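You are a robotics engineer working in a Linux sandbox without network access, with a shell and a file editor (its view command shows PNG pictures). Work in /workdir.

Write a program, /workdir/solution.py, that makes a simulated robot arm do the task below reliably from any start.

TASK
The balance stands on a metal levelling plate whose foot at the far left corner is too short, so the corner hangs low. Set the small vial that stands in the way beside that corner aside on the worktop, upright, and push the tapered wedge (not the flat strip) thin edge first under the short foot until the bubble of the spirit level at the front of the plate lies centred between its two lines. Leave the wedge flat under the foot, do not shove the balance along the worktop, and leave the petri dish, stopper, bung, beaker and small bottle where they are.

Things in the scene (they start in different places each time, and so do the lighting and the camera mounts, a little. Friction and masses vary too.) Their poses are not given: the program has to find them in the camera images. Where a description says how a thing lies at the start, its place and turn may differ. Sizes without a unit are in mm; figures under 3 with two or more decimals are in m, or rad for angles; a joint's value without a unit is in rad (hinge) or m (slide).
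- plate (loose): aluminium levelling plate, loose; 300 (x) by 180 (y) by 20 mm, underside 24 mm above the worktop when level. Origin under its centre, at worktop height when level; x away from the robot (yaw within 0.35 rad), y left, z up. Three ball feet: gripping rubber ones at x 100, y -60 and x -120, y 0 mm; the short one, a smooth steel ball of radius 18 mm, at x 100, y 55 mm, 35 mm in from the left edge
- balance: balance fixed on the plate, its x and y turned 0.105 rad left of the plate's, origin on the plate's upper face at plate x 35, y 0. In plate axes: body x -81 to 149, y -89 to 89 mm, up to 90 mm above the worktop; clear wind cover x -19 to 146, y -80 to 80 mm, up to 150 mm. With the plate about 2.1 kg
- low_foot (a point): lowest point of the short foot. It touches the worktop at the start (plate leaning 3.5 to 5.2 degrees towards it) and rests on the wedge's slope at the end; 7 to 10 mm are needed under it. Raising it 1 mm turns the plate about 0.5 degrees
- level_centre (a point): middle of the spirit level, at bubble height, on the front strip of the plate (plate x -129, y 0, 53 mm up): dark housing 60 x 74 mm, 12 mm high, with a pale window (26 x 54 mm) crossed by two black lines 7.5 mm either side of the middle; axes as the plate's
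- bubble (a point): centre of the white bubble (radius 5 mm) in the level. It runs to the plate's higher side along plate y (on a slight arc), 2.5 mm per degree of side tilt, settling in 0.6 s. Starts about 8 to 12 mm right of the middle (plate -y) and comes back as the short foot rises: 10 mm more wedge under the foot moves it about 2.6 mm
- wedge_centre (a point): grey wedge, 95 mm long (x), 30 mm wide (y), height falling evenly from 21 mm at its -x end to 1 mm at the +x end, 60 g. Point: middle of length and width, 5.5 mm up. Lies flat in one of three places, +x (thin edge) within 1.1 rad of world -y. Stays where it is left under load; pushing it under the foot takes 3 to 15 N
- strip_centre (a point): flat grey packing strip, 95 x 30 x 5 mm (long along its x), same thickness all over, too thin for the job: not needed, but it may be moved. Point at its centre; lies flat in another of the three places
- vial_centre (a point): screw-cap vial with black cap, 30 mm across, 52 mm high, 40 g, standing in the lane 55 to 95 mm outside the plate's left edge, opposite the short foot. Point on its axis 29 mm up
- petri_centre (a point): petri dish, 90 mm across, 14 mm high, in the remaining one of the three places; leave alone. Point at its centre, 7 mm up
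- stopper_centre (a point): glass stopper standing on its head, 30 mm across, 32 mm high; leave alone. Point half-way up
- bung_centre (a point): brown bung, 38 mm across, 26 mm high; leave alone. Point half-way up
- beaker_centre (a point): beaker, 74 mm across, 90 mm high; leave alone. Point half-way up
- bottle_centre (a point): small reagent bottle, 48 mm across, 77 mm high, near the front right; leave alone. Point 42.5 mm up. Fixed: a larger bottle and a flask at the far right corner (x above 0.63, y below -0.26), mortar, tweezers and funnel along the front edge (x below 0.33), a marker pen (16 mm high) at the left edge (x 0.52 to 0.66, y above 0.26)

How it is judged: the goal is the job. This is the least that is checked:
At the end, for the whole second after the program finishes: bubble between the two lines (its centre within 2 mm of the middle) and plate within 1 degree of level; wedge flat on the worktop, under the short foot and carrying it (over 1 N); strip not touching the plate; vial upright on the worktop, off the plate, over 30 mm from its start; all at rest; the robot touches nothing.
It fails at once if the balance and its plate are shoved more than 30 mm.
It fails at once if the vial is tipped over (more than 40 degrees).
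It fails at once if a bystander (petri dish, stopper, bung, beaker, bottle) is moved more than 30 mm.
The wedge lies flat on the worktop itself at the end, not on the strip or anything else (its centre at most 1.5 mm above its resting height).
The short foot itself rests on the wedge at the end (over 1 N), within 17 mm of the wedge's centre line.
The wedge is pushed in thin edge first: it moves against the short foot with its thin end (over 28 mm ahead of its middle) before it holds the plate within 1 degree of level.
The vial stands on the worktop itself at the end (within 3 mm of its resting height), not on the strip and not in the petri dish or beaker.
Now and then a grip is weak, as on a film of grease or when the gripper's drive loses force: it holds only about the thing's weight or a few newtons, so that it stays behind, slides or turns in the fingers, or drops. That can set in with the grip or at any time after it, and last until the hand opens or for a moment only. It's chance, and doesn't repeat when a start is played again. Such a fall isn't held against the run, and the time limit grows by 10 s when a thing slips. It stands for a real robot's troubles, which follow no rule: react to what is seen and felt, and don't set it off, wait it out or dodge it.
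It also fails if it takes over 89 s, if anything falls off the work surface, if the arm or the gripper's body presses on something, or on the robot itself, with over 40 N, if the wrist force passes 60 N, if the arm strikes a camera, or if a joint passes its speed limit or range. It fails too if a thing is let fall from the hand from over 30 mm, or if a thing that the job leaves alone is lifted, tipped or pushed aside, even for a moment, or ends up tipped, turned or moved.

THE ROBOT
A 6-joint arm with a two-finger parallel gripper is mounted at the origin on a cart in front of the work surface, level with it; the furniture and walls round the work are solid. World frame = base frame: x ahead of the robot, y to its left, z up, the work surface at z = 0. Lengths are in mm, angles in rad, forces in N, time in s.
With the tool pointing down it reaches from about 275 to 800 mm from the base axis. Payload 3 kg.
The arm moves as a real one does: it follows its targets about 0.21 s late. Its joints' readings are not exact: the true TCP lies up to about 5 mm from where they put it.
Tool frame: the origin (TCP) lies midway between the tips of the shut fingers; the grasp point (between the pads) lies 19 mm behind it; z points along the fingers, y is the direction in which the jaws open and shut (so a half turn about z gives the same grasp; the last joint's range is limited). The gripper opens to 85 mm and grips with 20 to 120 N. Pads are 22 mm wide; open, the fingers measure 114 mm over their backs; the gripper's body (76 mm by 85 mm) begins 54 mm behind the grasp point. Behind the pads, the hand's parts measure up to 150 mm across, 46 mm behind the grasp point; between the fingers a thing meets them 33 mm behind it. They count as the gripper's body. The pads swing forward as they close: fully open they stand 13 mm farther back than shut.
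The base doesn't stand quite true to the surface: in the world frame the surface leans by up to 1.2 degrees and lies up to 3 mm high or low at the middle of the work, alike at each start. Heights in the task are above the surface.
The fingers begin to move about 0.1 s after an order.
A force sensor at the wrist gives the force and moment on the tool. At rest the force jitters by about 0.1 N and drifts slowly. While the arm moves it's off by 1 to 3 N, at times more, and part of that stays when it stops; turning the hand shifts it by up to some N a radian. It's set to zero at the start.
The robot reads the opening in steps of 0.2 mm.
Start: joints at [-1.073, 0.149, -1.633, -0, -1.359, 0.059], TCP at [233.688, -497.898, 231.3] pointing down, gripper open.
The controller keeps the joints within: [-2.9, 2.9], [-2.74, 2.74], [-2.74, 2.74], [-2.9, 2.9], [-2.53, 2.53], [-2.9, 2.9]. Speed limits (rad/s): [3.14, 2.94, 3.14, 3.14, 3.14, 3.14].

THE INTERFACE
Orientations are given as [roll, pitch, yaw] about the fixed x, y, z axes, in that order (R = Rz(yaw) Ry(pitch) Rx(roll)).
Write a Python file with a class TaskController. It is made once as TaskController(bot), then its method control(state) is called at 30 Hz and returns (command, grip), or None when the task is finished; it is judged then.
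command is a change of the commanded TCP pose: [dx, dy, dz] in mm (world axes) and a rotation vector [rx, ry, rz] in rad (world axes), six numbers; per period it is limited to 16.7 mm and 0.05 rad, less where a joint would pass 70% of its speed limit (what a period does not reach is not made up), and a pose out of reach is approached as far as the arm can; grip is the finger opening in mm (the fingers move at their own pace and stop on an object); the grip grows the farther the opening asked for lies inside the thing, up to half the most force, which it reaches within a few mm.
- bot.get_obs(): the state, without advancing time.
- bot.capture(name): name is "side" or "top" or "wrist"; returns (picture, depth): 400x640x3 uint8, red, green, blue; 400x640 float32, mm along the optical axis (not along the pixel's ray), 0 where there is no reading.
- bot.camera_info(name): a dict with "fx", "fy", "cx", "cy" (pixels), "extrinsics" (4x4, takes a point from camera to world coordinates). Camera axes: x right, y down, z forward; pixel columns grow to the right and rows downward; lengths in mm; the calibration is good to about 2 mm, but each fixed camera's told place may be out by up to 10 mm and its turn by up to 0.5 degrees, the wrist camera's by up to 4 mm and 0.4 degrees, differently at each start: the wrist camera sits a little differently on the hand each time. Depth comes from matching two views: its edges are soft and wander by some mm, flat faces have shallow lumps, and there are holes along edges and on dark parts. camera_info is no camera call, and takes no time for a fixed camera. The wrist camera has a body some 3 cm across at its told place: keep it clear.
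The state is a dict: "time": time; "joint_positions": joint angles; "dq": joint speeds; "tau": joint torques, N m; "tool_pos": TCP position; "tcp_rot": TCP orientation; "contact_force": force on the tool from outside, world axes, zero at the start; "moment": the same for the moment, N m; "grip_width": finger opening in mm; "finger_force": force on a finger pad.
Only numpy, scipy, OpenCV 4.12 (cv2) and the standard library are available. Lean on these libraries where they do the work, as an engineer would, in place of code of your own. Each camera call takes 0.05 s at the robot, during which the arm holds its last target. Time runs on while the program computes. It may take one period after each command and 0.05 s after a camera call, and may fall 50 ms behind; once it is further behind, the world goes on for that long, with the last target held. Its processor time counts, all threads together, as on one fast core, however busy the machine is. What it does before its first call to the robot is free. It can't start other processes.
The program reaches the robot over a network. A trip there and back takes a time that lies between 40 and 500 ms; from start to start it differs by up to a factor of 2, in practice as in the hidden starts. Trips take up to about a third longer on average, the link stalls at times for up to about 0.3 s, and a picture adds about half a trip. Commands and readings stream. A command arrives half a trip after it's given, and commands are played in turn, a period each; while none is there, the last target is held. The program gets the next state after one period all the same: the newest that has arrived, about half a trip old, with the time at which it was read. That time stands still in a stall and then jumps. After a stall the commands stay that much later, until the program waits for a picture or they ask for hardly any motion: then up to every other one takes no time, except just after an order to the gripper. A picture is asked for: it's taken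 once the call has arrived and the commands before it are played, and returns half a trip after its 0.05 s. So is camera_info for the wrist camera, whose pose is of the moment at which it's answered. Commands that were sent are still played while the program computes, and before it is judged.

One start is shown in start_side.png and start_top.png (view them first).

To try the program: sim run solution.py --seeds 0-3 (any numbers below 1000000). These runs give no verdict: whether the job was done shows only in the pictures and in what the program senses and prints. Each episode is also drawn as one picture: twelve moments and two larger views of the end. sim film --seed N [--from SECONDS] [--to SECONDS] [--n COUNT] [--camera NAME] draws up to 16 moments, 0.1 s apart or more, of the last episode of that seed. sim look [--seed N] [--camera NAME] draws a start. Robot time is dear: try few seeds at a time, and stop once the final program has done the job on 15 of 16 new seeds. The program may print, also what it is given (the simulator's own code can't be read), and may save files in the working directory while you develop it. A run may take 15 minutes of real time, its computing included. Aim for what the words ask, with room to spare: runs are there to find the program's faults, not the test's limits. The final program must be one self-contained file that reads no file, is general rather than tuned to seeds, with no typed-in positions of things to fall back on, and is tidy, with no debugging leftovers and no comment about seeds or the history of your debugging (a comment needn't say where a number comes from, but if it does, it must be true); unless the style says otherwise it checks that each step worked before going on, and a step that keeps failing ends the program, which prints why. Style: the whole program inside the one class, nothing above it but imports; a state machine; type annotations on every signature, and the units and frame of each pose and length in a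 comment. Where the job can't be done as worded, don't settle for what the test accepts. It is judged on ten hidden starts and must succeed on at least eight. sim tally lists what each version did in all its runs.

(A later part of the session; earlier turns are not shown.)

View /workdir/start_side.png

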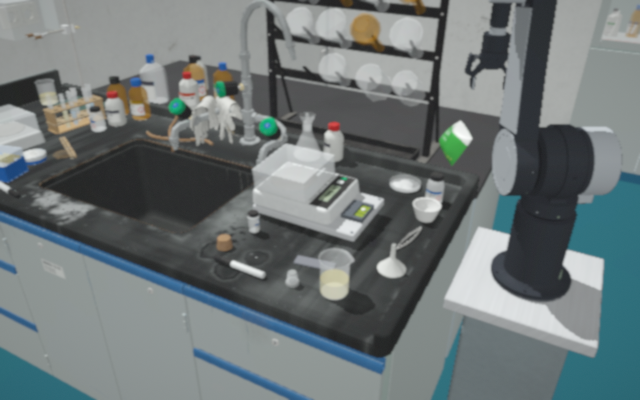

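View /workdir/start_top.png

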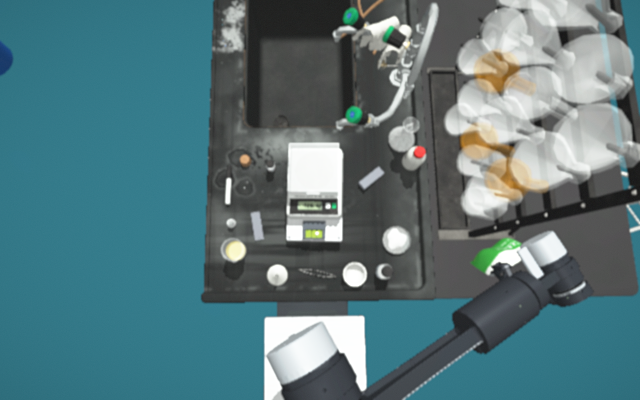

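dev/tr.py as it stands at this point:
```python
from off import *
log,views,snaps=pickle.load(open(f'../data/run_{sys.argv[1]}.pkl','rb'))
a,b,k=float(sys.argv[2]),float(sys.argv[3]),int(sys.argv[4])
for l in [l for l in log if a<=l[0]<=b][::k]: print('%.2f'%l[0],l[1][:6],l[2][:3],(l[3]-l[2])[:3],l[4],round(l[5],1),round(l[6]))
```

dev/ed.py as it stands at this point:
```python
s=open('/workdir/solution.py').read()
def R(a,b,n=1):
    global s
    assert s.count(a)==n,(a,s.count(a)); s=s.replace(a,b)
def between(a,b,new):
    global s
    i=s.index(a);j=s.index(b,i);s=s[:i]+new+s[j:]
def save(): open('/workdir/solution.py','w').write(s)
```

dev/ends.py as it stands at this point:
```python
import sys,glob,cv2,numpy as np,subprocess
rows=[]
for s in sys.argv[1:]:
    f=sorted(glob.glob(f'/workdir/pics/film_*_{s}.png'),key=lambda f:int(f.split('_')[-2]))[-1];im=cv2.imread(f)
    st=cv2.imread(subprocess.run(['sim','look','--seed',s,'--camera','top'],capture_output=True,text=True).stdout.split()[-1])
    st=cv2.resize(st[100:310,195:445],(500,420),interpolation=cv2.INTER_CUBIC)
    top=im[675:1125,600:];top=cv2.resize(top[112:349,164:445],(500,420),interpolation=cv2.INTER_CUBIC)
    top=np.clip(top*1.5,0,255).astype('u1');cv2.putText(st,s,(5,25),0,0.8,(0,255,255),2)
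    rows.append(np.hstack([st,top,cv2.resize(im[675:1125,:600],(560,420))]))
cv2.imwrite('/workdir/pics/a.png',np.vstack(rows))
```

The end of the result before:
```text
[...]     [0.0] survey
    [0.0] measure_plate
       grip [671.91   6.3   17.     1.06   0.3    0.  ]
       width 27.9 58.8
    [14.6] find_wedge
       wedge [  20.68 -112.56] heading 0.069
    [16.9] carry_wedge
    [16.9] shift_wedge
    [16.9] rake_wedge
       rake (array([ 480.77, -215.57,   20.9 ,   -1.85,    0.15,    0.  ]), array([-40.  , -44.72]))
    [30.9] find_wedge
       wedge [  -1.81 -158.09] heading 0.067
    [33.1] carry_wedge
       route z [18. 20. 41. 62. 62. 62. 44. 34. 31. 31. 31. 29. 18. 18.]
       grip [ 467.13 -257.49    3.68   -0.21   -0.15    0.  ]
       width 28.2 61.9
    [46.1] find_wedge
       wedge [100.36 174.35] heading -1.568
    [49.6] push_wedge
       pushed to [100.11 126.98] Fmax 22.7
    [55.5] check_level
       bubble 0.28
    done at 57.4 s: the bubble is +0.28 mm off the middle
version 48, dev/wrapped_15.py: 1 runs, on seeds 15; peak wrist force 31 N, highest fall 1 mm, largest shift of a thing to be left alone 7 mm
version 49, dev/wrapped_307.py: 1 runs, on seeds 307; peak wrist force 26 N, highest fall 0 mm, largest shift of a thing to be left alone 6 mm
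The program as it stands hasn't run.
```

```bash
cd /workdir/dev; python3 tr.py 15 52.0 54.3 2; python3 tr.py 307 58.1 59.8 2
```

```text
52.02 push_w [693.07  90.62   6.99] [-0.04 -0.25  2.77] [-1.76 -1.98  0.43] 9.9 0
52.09 push_w [692.79  89.66   6.99] [0.3  0.72 1.78] [-1.79 -1.51  0.62] 9.9 0
52.16 push_w [692.14  87.42   6.99] [1.05 2.99 1.35] [-1.96 -1.76  0.39] 9.9 0
52.23 push_w [691.13  83.9    6.99] [2.14 6.53 1.16] [-1.98 -1.63  0.51] 9.9 0
52.29 push_w [689.74  79.09   6.99] [ 3.49 11.3   0.97] [-1.73 -1.92  0.68] 9.9 0
52.36 push_w [687.98  73.01   6.99] [ 4.82 17.21  0.32] [-2.04 -2.16  0.94] 9.9 0
52.42 push_w [685.95  65.96   6.99] [ 5.75 23.82 -1.14] [-2.36 -1.72  0.85] 9.9 0
52.50 push_w [683.91  58.92   6.99] [ 5.66 29.93 -3.89] [0.91 2.41 6.78] 10.1 4
52.56 push_w [681.87  51.87   6.99] [ 7.85 36.27 -4.02] [-1.43  8.35  8.73] 9.9 4
52.62 push_w [679.84  44.83   6.99] [ 8.09 38.83 -3.86] [-1.27  1.71  4.52] 9.9 2
52.69 push_w [677.8   37.78   6.99] [ 8.13 39.8  -4.01] [-0.26  4.25  7.16] 9.9 3
52.76 push_w [675.77  30.74   6.99] [ 8.46 40.56 -4.01] [-0.86  3.1   5.05] 9.9 2
52.83 push_w [673.73  23.69   6.99] [ 8.44 40.54 -4.02] [-1.25  1.98  4.1 ] 9.9 2
52.89 push_w [671.7   16.65   6.99] [ 8.19 39.28 -3.81] [-3.16 -1.45  0.4 ] 9.9 0
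52.96 push_w [669.69   9.69   6.99] [ 8.1  37.39 -3.24] [-1.34 -1.57  0.71] 9.9 0
53.02 push_w [667.98   3.78   6.99] [ 8.3  34.96 -2.29] [-1.79 -1.96  0.58] 9.9 0
53.09 push_w [666.64  -0.86   6.99] [ 8.22 31.69 -1.26] [-2.6  -2.29  0.38] 9.9 0
53.16 push_w [665.67  -4.21   6.99] [ 7.69 27.64 -0.48] [-1.    4.2   0.78] 9.9 3
53.23 push_w [665.08  -6.28   6.99] [ 6.95 23.48  0.02] [-1.21  2.63  0.  ] 9.9 2
53.30 push_w [664.85  -7.07   6.99] [ 5.2  17.12  0.42] [-0.64  1.98 -0.61] 9.9 2
53.37 push_w [664.75  -7.41   6.99] [ 3.6  11.86  0.5 ] [-1.2   1.04 -0.14] 9.9 2
53.42 push_w [664.51  -8.22   6.99] [2.65 8.72 0.46] [-1.07  1.48  0.1 ] 9.9 2
53.48 push_w [664.18  -9.37   6.99] [2.11 6.87 0.43] [-0.86  1.35 -0.8 ] 9.9 2
53.56 push_w [663.85 -10.52   6.99] [1.74 5.52 0.43] [-1.01  1.73 -1.02] 9.9 2
53.62 push_w [663.52 -11.68   6.99] [1.72 5.34 0.44] [-0.69  2.14 -1.28] 9.9 2
53.69 push_w [663.18 -12.83   6.99] [1.78 5.38 0.53] [-0.73  1.89 -0.84] 9.9 2
53.76 push_w [662.85 -13.98   6.99] [1.86 5.58 0.53] [-0.65  1.99 -0.55] 9.9 2
53.83 push_w [662.52 -15.14   6.99] [1.79 5.53 0.51] [-0.68  1.65 -0.77] 9.9 2
53.89 push_w [662.24 -16.1    6.99] [1.74 5.46 0.51] [-1.14  1.78 -1.03] 9.9 2
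53.96 push_w [662.09 -16.6    6.99] [1.52 4.76 0.5 ] [-1.28  2.11 -0.53] 9.9 2
54.02 push_w [662.07 -16.67   6.99] [1.18 3.63 0.49] [-1.19  2.06 -0.74] 9.9 2
54.08 push_w [662.07 -16.67   6.99] [0.88 2.6  0.49] [-1.42  1.63 -0.69] 9.9 2
54.16 push_w [662.07 -16.67   6.99] [0.52 1.42 0.49] [-1.03  1.84 -1.32] 9.9 2
54.23 push_w [662.63 -14.75   6.99] [-0.25 -1.28  0.5 ] [-1.18  1.75 -1.35] 9.9 2
54.26 push_w [663.56 -11.53   6.99] [-1.26 -4.76  0.51] [-1.25  1.7  -1.25] 9.9 2
58.10 push_w [573.74 120.55   6.99] [-0.86  4.66  1.22] [-0.02 -4.16  0.53] 9.9 0
58.17 push_w [574.58 116.3    6.99] [-1.63  8.95  1.07] [-0.33 -4.2   0.36] 9.9 0
58.23 push_w [575.68 110.74   6.99] [-2.71 14.51  0.94] [-0.08 -4.42  0.39] 9.9 0
58.30 push_w [577.04 103.88   6.99] [-4.11 21.33  0.72] [ 0.13 -4.44  0.67] 9.9 0
58.37 push_w [578.47  96.69   6.99] [-5.7  28.35  0.29] [-0.16 -3.25  1.13] 9.9 0
58.43 push_w [579.9   89.49   6.99] [-6.97 33.5  -0.34] [-0.92 -2.74  0.27] 9.9 0
58.50 push_w [581.32  82.3    6.99] [-7.84 36.1  -1.13] [-0.71 -4.02 -0.6 ] 9.9 0
58.56 push_w [582.75  75.11   6.99] [-8.52 37.79 -1.93] [-0.71 -3.92 -0.42] 9.9 0
58.63 push_w [584.17  67.91   6.99] [-8.84 36.74 -3.03] [-0.76 -4.56 -0.53] 9.9 0
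58.69 push_w [585.6   60.72   6.99] [-9.17 37.25 -3.35] [ 0.06 -4.41  0.97] 9.9 0
58.77 push_w [587.02  53.53   6.99] [-8.58 36.03 -2.6 ] [-0.51 -4.51  0.28] 9.9 0
58.83 push_w [588.45  46.33   6.99] [-7.99 35.93 -1.56] [-0.59 -4.11  0.41] 9.9 0
58.90 push_w [589.88  39.14   6.99] [-7.51 35.91 -0.68] [-0.27 -3.58  0.04] 9.9 0
58.97 push_w [591.25  32.24   6.99] [-7.18 35.61 -0.13] [-0.52 -4.56  0.16] 9.9 0
59.03 push_w [592.36  26.6    6.99] [-6.75 34.07  0.16] [-1.02 -2.87  0.54] 9.9 0
59.10 push_w [593.22  22.28   6.99] [-6.13 31.22  0.31] [ 0.17 -3.97  0.21] 9.9 0
59.16 push_w [593.82  19.27   6.99] [-5.45 27.99  0.39] [-0.9  -3.75  1.22] 9.9 0
59.23 push_w [594.15  17.56   6.99] [-4.17 22.39  0.42] [-1.57  1.53  1.66] 9.9 3
59.30 push_w [594.23  17.16   6.99] [-2.98 17.13  0.42] [-1.28  0.78  1.42] 9.9 3
59.37 push_w [594.3   16.81   6.99] [-2.06 12.03  0.5 ] [-1.62  0.34  0.9 ] 9.9 2
59.43 push_w [594.47  15.98   6.99] [-1.48  8.36  0.52] [-0.63 -0.12 -0.05] 9.9 2
59.49 push_w [594.7   14.8    6.99] [-1.25  6.7   0.51] [-0.71 -0.34 -0.19] 9.9 2
59.56 push_w [594.93  13.63   6.99] [-1.12  5.74  0.53] [-1.19  0.03 -0.08] 9.9 2
59.63 push_w [595.17  12.45   6.99] [-1.07  5.45  0.57] [-1.6  -0.41 -0.73] 9.9 2
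59.70 push_w [595.4   11.27   6.99] [-1.09  5.63  0.59] [-1.26 -0.26 -1.09] 9.9 2
59.77 push_w [595.63  10.1    6.99] [-1.11  5.79  0.61] [-1.06 -0.31 -0.93] 9.9 2
```

```bash
cd /workdir/dev; python3 - <<'E'
from ed import *
R("5.5 + self._pad_reach(self.LEAN_AWAY)","7.0 + self._pad_reach(self.LEAN_AWAY)")
R("[0, 0, -1.5, 0, 0.15, 0]","[0, 0, -3.0, 0, 0.15, 0]")
save()
E
cd ..; run(){ for s in "$@"; do sim run solution.py --seeds $s > data/f_$s.txt 2>&1 & done; wait; for s in "$@"; do grep -v -e '^1 run' -e printed: -e drawn data/f_$s.txt; done; }; run 400 401 402 403; sim tally | tail -1; python3 dev/ends.py 400 401 402 403
```

View /workdir/pics/a.png

```text
seed 400: ran (40.53 s, 1.23 s of it while the program computed)
  peaks (forces smoothed over 0.04 s; joint_speed as a share of its limit): {'wrist_N': 9.62, 'joint_speed': 0.54}
    done at 39.2 s: the bubble is +0.20 mm off the middle
seed 401: ran (35.4 s, 1.12 s of it while the program computed)
  peaks (forces smoothed over 0.04 s; joint_speed as a share of its limit): {'wrist_N': 21.27, 'joint_speed': 0.36}
    done at 34.1 s: the bubble is -0.29 mm off the middle
seed 402: ran (44.35 s, 1.16 s of it while the program computed)
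  peaks (forces smoothed over 0.04 s; joint_speed as a share of its limit): {'wrist_N': 18.23, 'joint_speed': 0.42}
    done at 43.0 s: the bubble is -0.42 mm off the middle
seed 403: ran (42.58 s, 1.21 s of it while the program computed)
  peaks (forces smoothed over 0.04 s; joint_speed as a share of its limit): {'wrist_N': 20.31, 'joint_speed': 0.4}
    done at 41.2 s: the bubble is -0.17 mm off the middle
version 50, solution.py as it stands: 4 runs, on seeds 400-403; peak wrist force 21 N, highest fall 0 mm, largest shift of a thing to be left alone 7 mm
```

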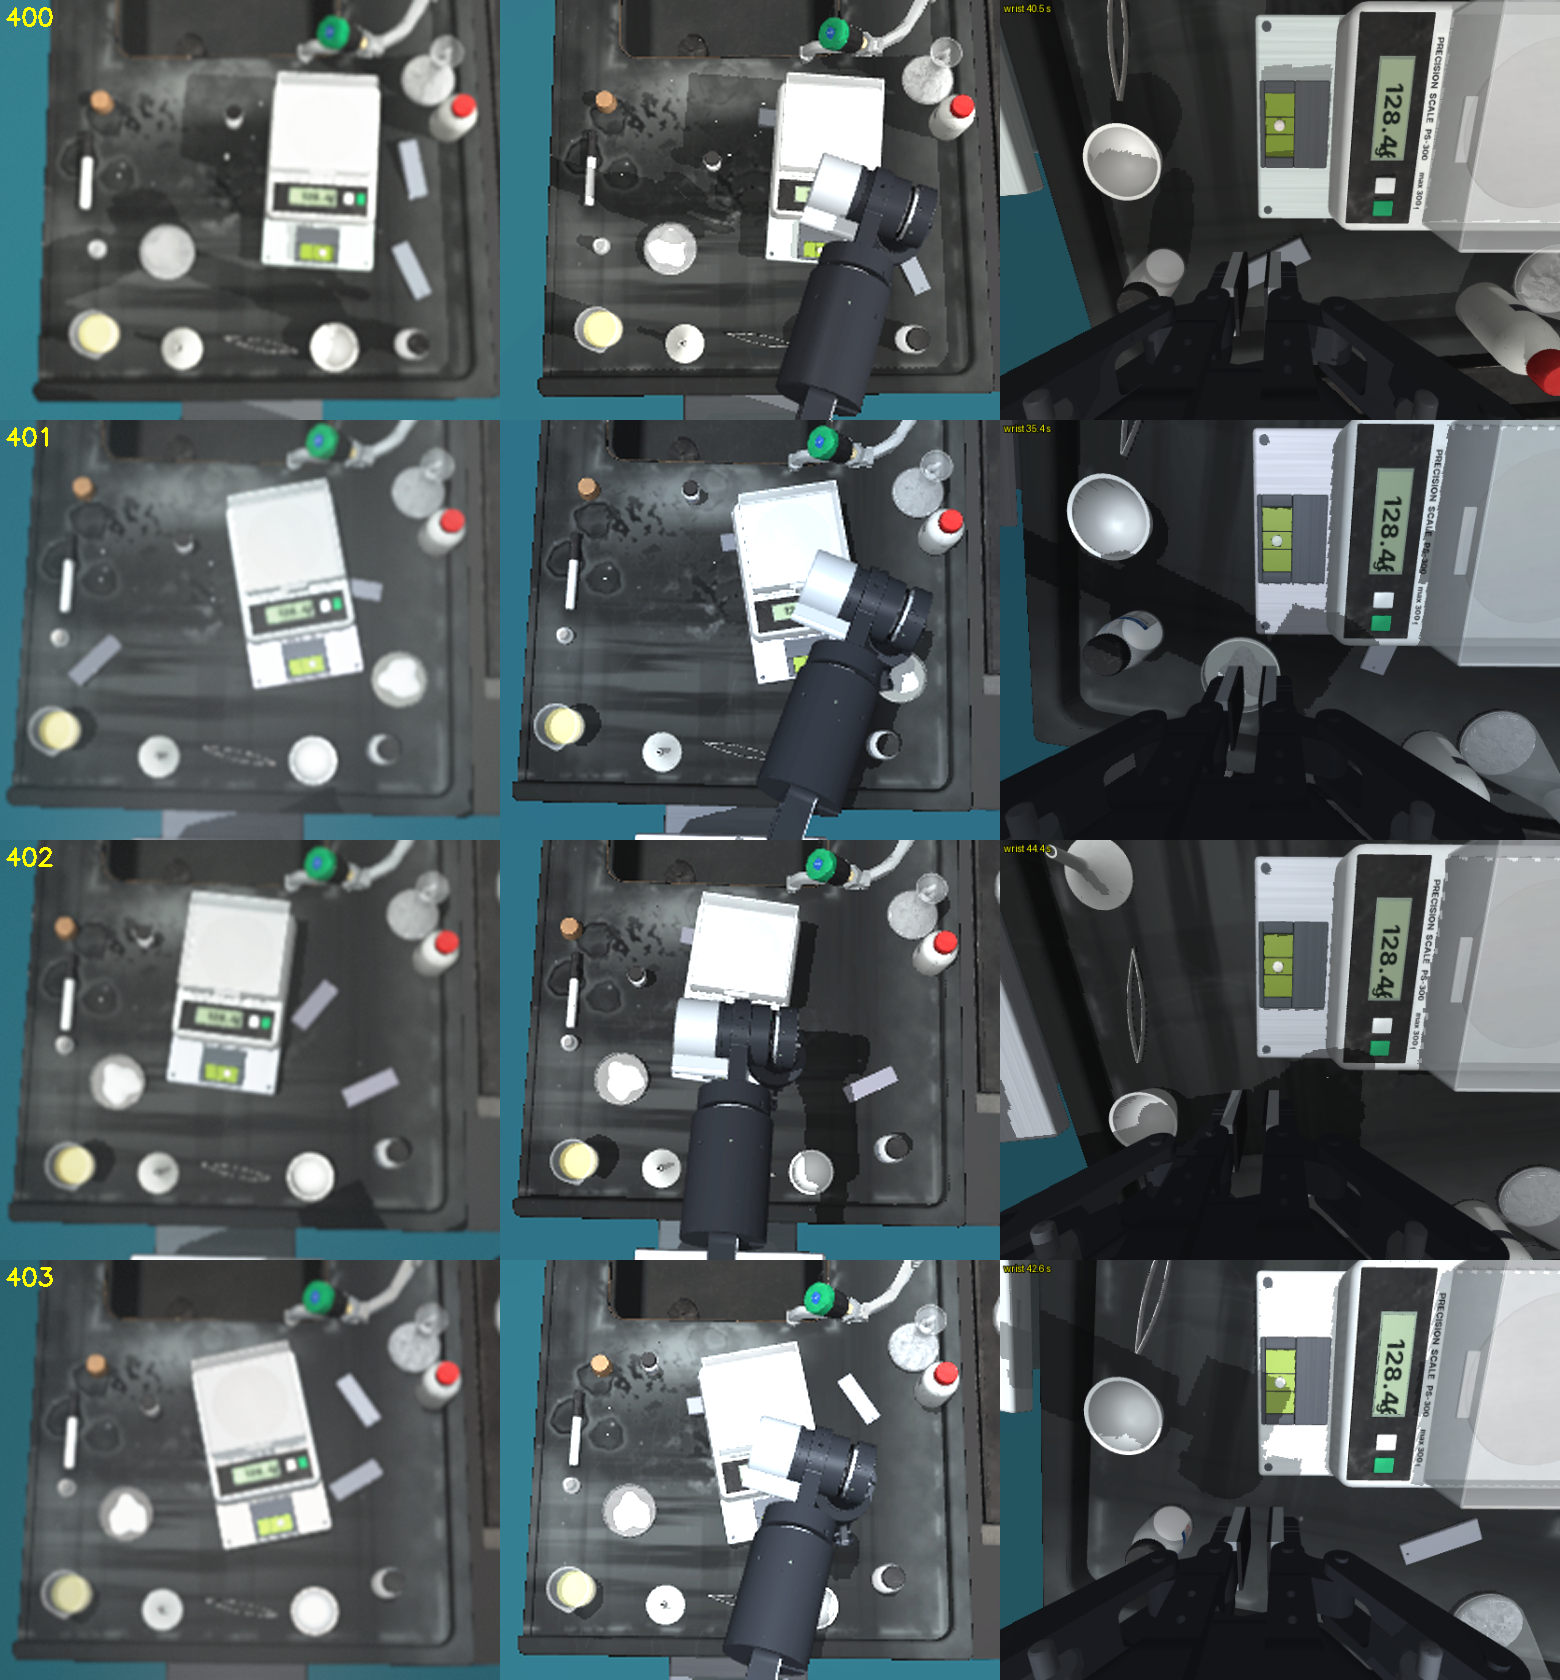

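```bash
cd /workdir; run(){ for s in "$@"; do sim run solution.py --seeds $s > data/f_$s.txt 2>&1 & done; wait; for s in "$@"; do grep -v -e '^1 run' -e printed: -e drawn data/f_$s.txt; done; }; run 404 405 406 407; sim tally | tail -1; python3 dev/ends.py 404 405 406 407
```

View /workdir/pics/a.png

```text
seed 404: ran (34.68 s, 1.2 s of it while the program computed)
  peaks (forces smoothed over 0.04 s; joint_speed as a share of its limit): {'wrist_N': 19.75, 'joint_speed': 0.41}
    done at 33.3 s: the bubble is +0.44 mm off the middle
seed 405: ran (44.11 s, 1.15 s of it while the program computed)
  peaks (forces smoothed over 0.04 s; joint_speed as a share of its limit): {'wrist_N': 17.4, 'joint_speed': 0.42}
    done at 42.8 s: the bubble is +0.17 mm off the middle
seed 406: ran (34.66 s, 1.08 s of it while the program computed)
  peaks (forces smoothed over 0.04 s; joint_speed as a share of its limit): {'wrist_N': 20.43, 'joint_speed': 0.37}
    done at 33.3 s: the bubble is -0.45 mm off the middle
seed 407: ran (34.4 s, 1.18 s of it while the program computed)
  peaks (forces smoothed over 0.04 s; joint_speed as a share of its limit): {'wrist_N': 20.82, 'joint_speed': 0.37}
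    done at 33.1 s: the bubble is +0.21 mm off the middle
version 50, solution.py as it stands: 8 runs, on seeds 400-407; peak wrist force 21 N, highest fall 0 mm, largest shift of a thing to be left alone 7 mm
```

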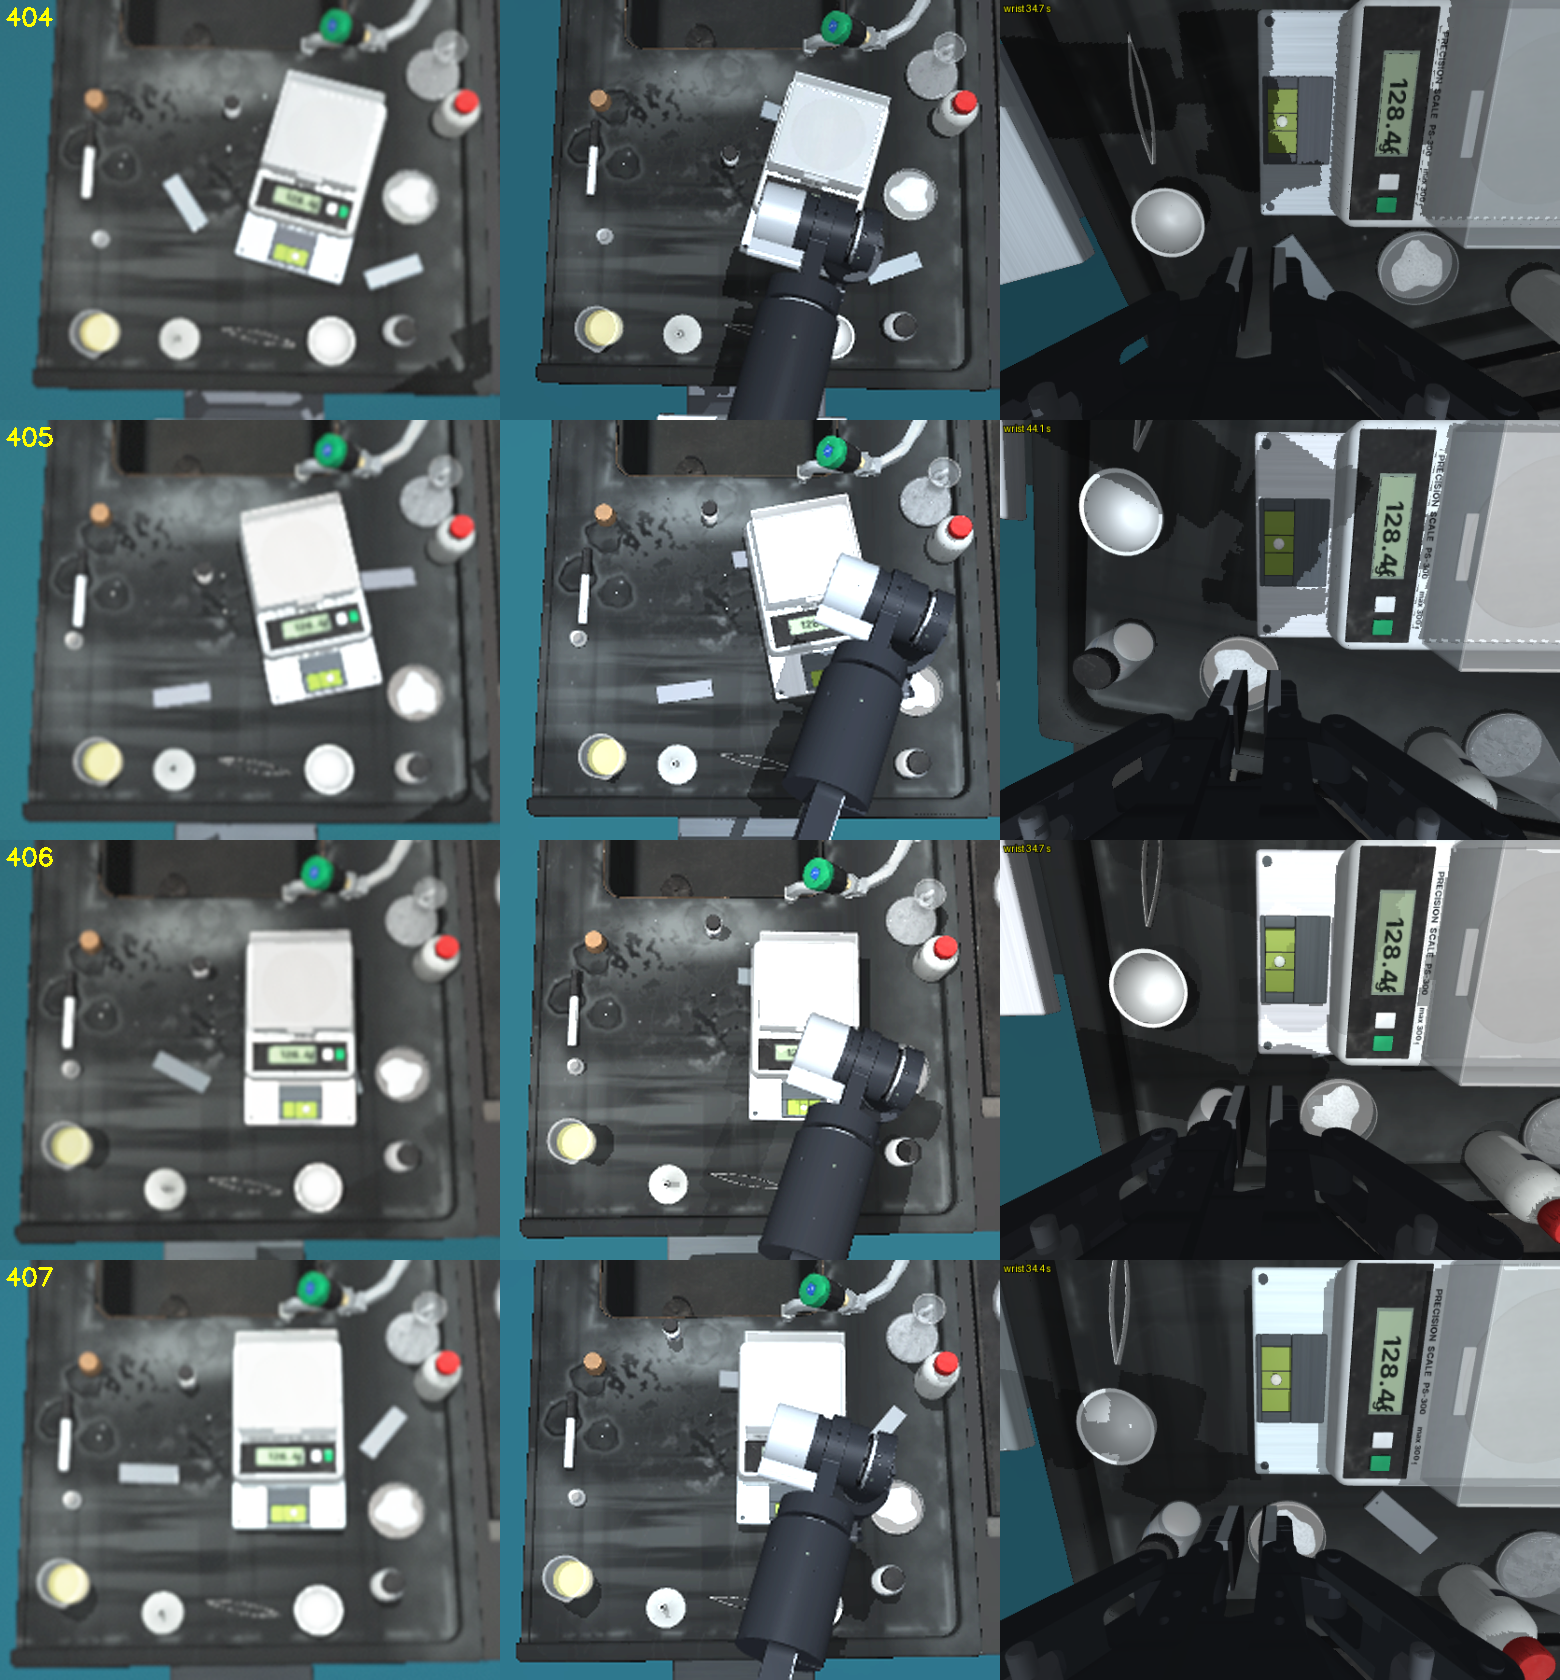

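```bash
cd /workdir; run(){ for s in "$@"; do sim run solution.py --seeds $s > data/f_$s.txt 2>&1 & done; wait; for s in "$@"; do grep -v -e '^1 run' -e printed: -e drawn data/f_$s.txt; done; }; run 408 409 410 411; sim tally | tail -1; python3 dev/ends.py 408 409 410 411
```

View /workdir/pics/a.png

```text
seed 408: ran (41.51 s, 1.29 s of it while the program computed)
  peaks (forces smoothed over 0.04 s; joint_speed as a share of its limit): {'wrist_N': 19.01, 'joint_speed': 0.43}
    done at 40.2 s: the bubble is -0.09 mm off the middle
seed 409: ran (45.19 s, 1.16 s of it while the program computed)
  peaks (forces smoothed over 0.04 s; joint_speed as a share of its limit): {'wrist_N': 19.47, 'joint_speed': 0.4}
    done at 43.8 s: the bubble is -0.15 mm off the middle
seed 410: ran (41.82 s, 1.25 s of it while the program computed)
  peaks (forces smoothed over 0.04 s; joint_speed as a share of its limit): {'wrist_N': 18.3, 'joint_speed': 0.39}
    done at 40.5 s: the bubble is -0.22 mm off the middle
seed 411: ran (64.16 s, 2.4 s of it while the program computed)
  peaks (forces smoothed over 0.04 s; joint_speed as a share of its limit): {'wrist_N': 22.06, 'joint_speed': 0.43}
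    34.6 s, carry_wedge: the wedge slipped out of the fingers
    done at 62.8 s: the bubble is -0.37 mm off the middle
version 50, solution.py as it stands: 12 runs, on seeds 400-411; peak wrist force 22 N, highest fall 0 mm, largest shift of a thing to be left alone 8 mm
```

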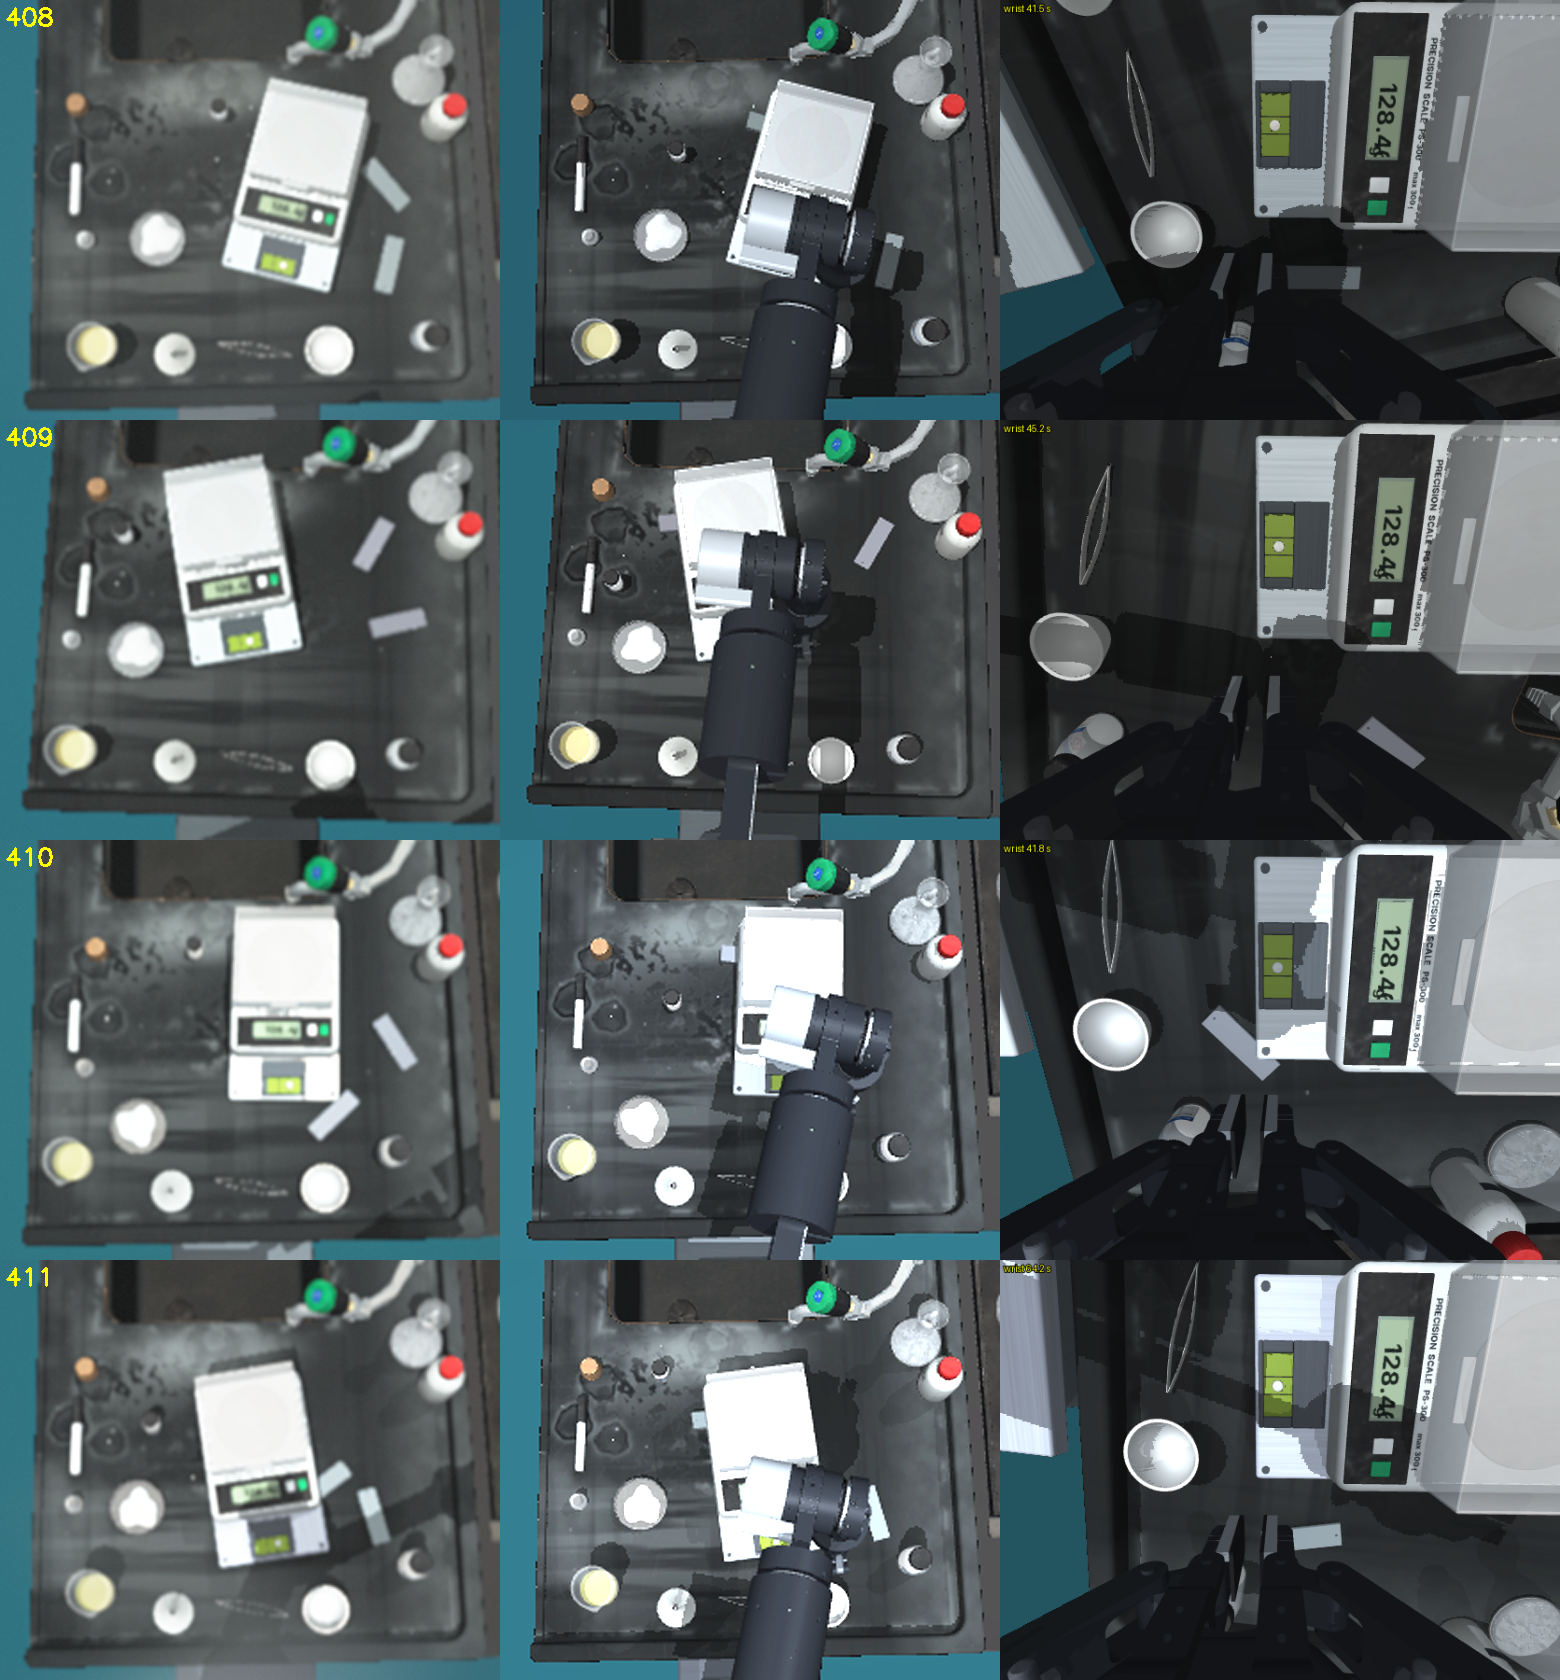

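```bash
cd /workdir; run(){ for s in "$@"; do sim run solution.py --seeds $s > data/f_$s.txt 2>&1 & done; wait; for s in "$@"; do grep -v -e '^1 run' -e printed: -e drawn data/f_$s.txt; done; }; run 412 413 414 415; sim tally | tail -1; python3 dev/ends.py 412 413 414 415; awk 'length>120' solution.py; grep -n -i -e seed -e lambda -e "open(" solution.py; python3 - <<'E'
import ast
src=open('solution.py').read();t=ast.parse(src)
print([type(n).__name__ for n in t.body],len(src.splitlines()))
for f in ast.walk(t):
    if isinstance(f,ast.FunctionDef):
        assert f.returns is not None and all(a.annotation or a.arg=='self' for a in f.args.args),f.name
print([f.name for f in ast.walk(t) if isinstance(f,ast.FunctionDef) and src.count(f.name)<2])
E
```

View /workdir/pics/a.png

```text
seed 412: ran (41.12 s, 1.07 s of it while the program computed)
  peaks (forces smoothed over 0.04 s; joint_speed as a share of its limit): {'wrist_N': 19.29, 'joint_speed': 0.41}
    done at 39.8 s: the bubble is -0.09 mm off the middle
seed 413: ran (84.52 s, 4.27 s of it while the program computed)
  peaks (forces smoothed over 0.04 s; joint_speed as a share of its limit): {'wrist_N': 26.08, 'joint_speed': 0.41}
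    done at 83.2 s: the bubble is -0.25 mm off the middle
seed 414: ran (35.72 s, 1.15 s of it while the program computed)
  peaks (forces smoothed over 0.04 s; joint_speed as a share of its limit): {'wrist_N': 21.44, 'joint_speed': 0.41}
    done at 34.4 s: the bubble is -0.39 mm off the middle
seed 415: ran (37.05 s, 1.11 s of it while the program computed)
  peaks (forces smoothed over 0.04 s; joint_speed as a share of its limit): {'wrist_N': 24.13, 'joint_speed': 0.43}
    done at 35.7 s: the bubble is -0.60 mm off the middle
version 50, solution.py as it stands: 16 runs, on seeds 400-415; peak wrist force 26 N, highest fall 0 mm, largest shift of a thing to be left alone 8 mm
['Import', 'ImportFrom', 'ImportFrom', 'Import', 'Import', 'ImportFrom', 'ImportFrom', 'ImportFrom', 'ClassDef'] 1265
['__init__']
```

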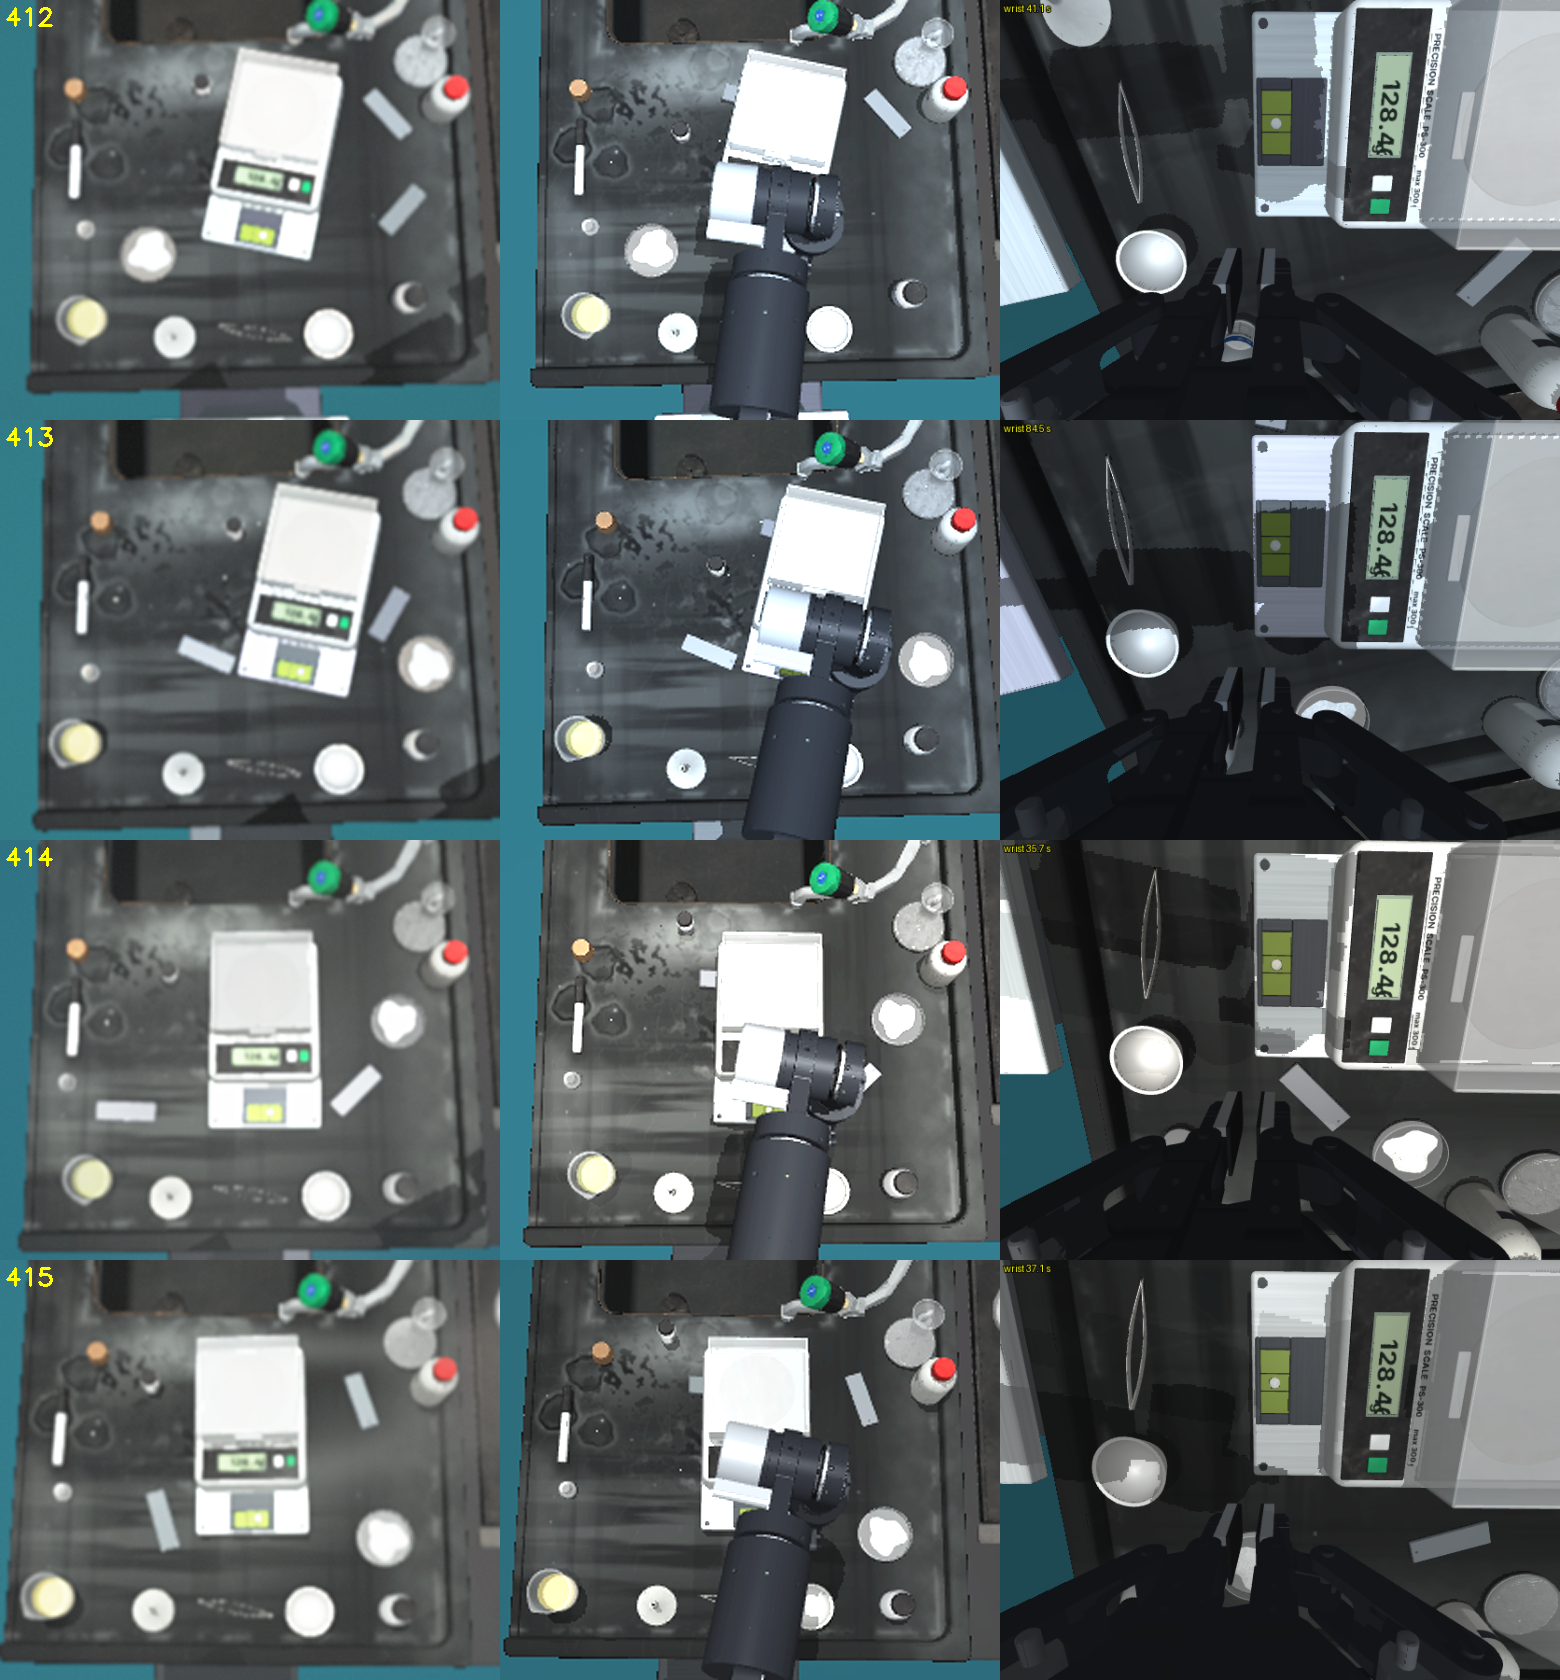

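```bash
cd /workdir; f=$(sim film --seed 413 --from 16 --to 76 --n 16 --camera wrist | awk '{print $NF}'); cp $f pics/a.png
```

View /workdir/pics/a.png

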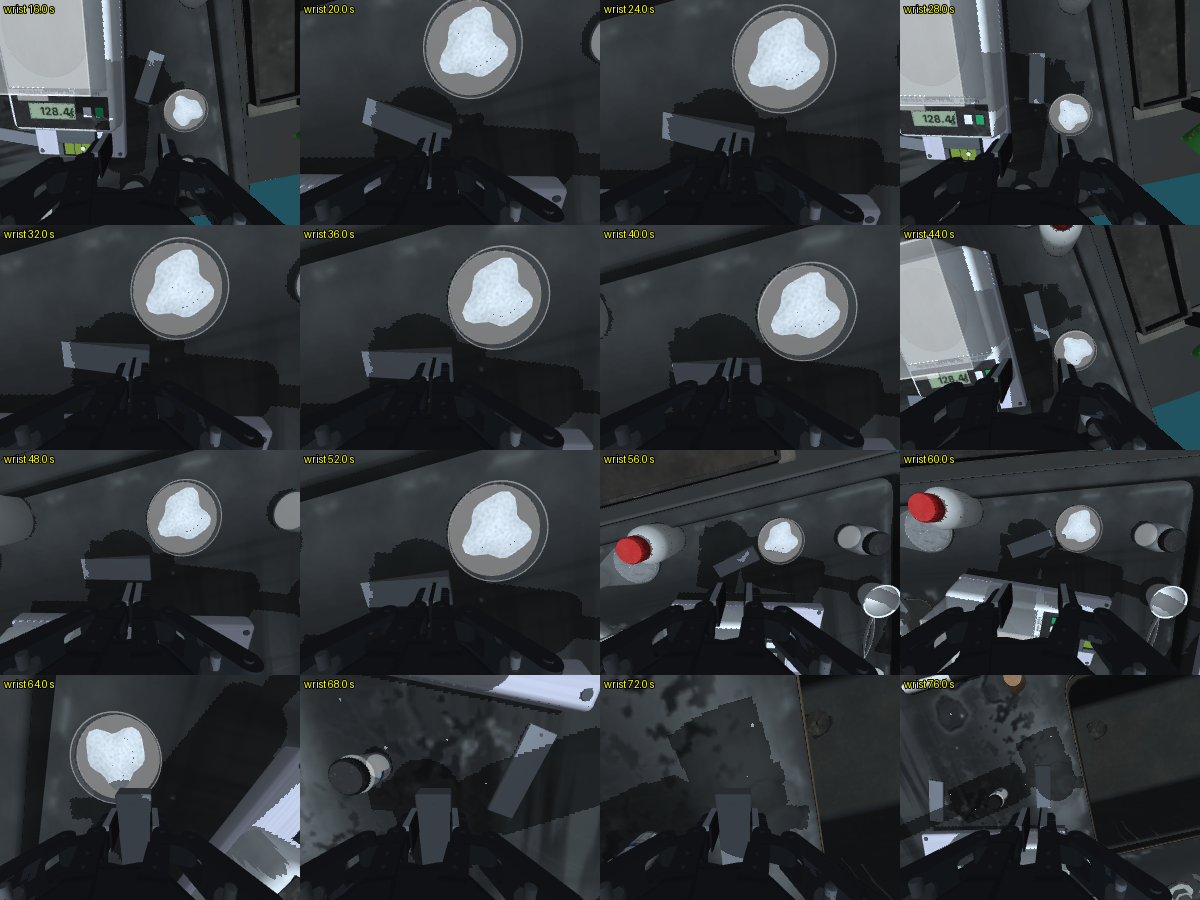

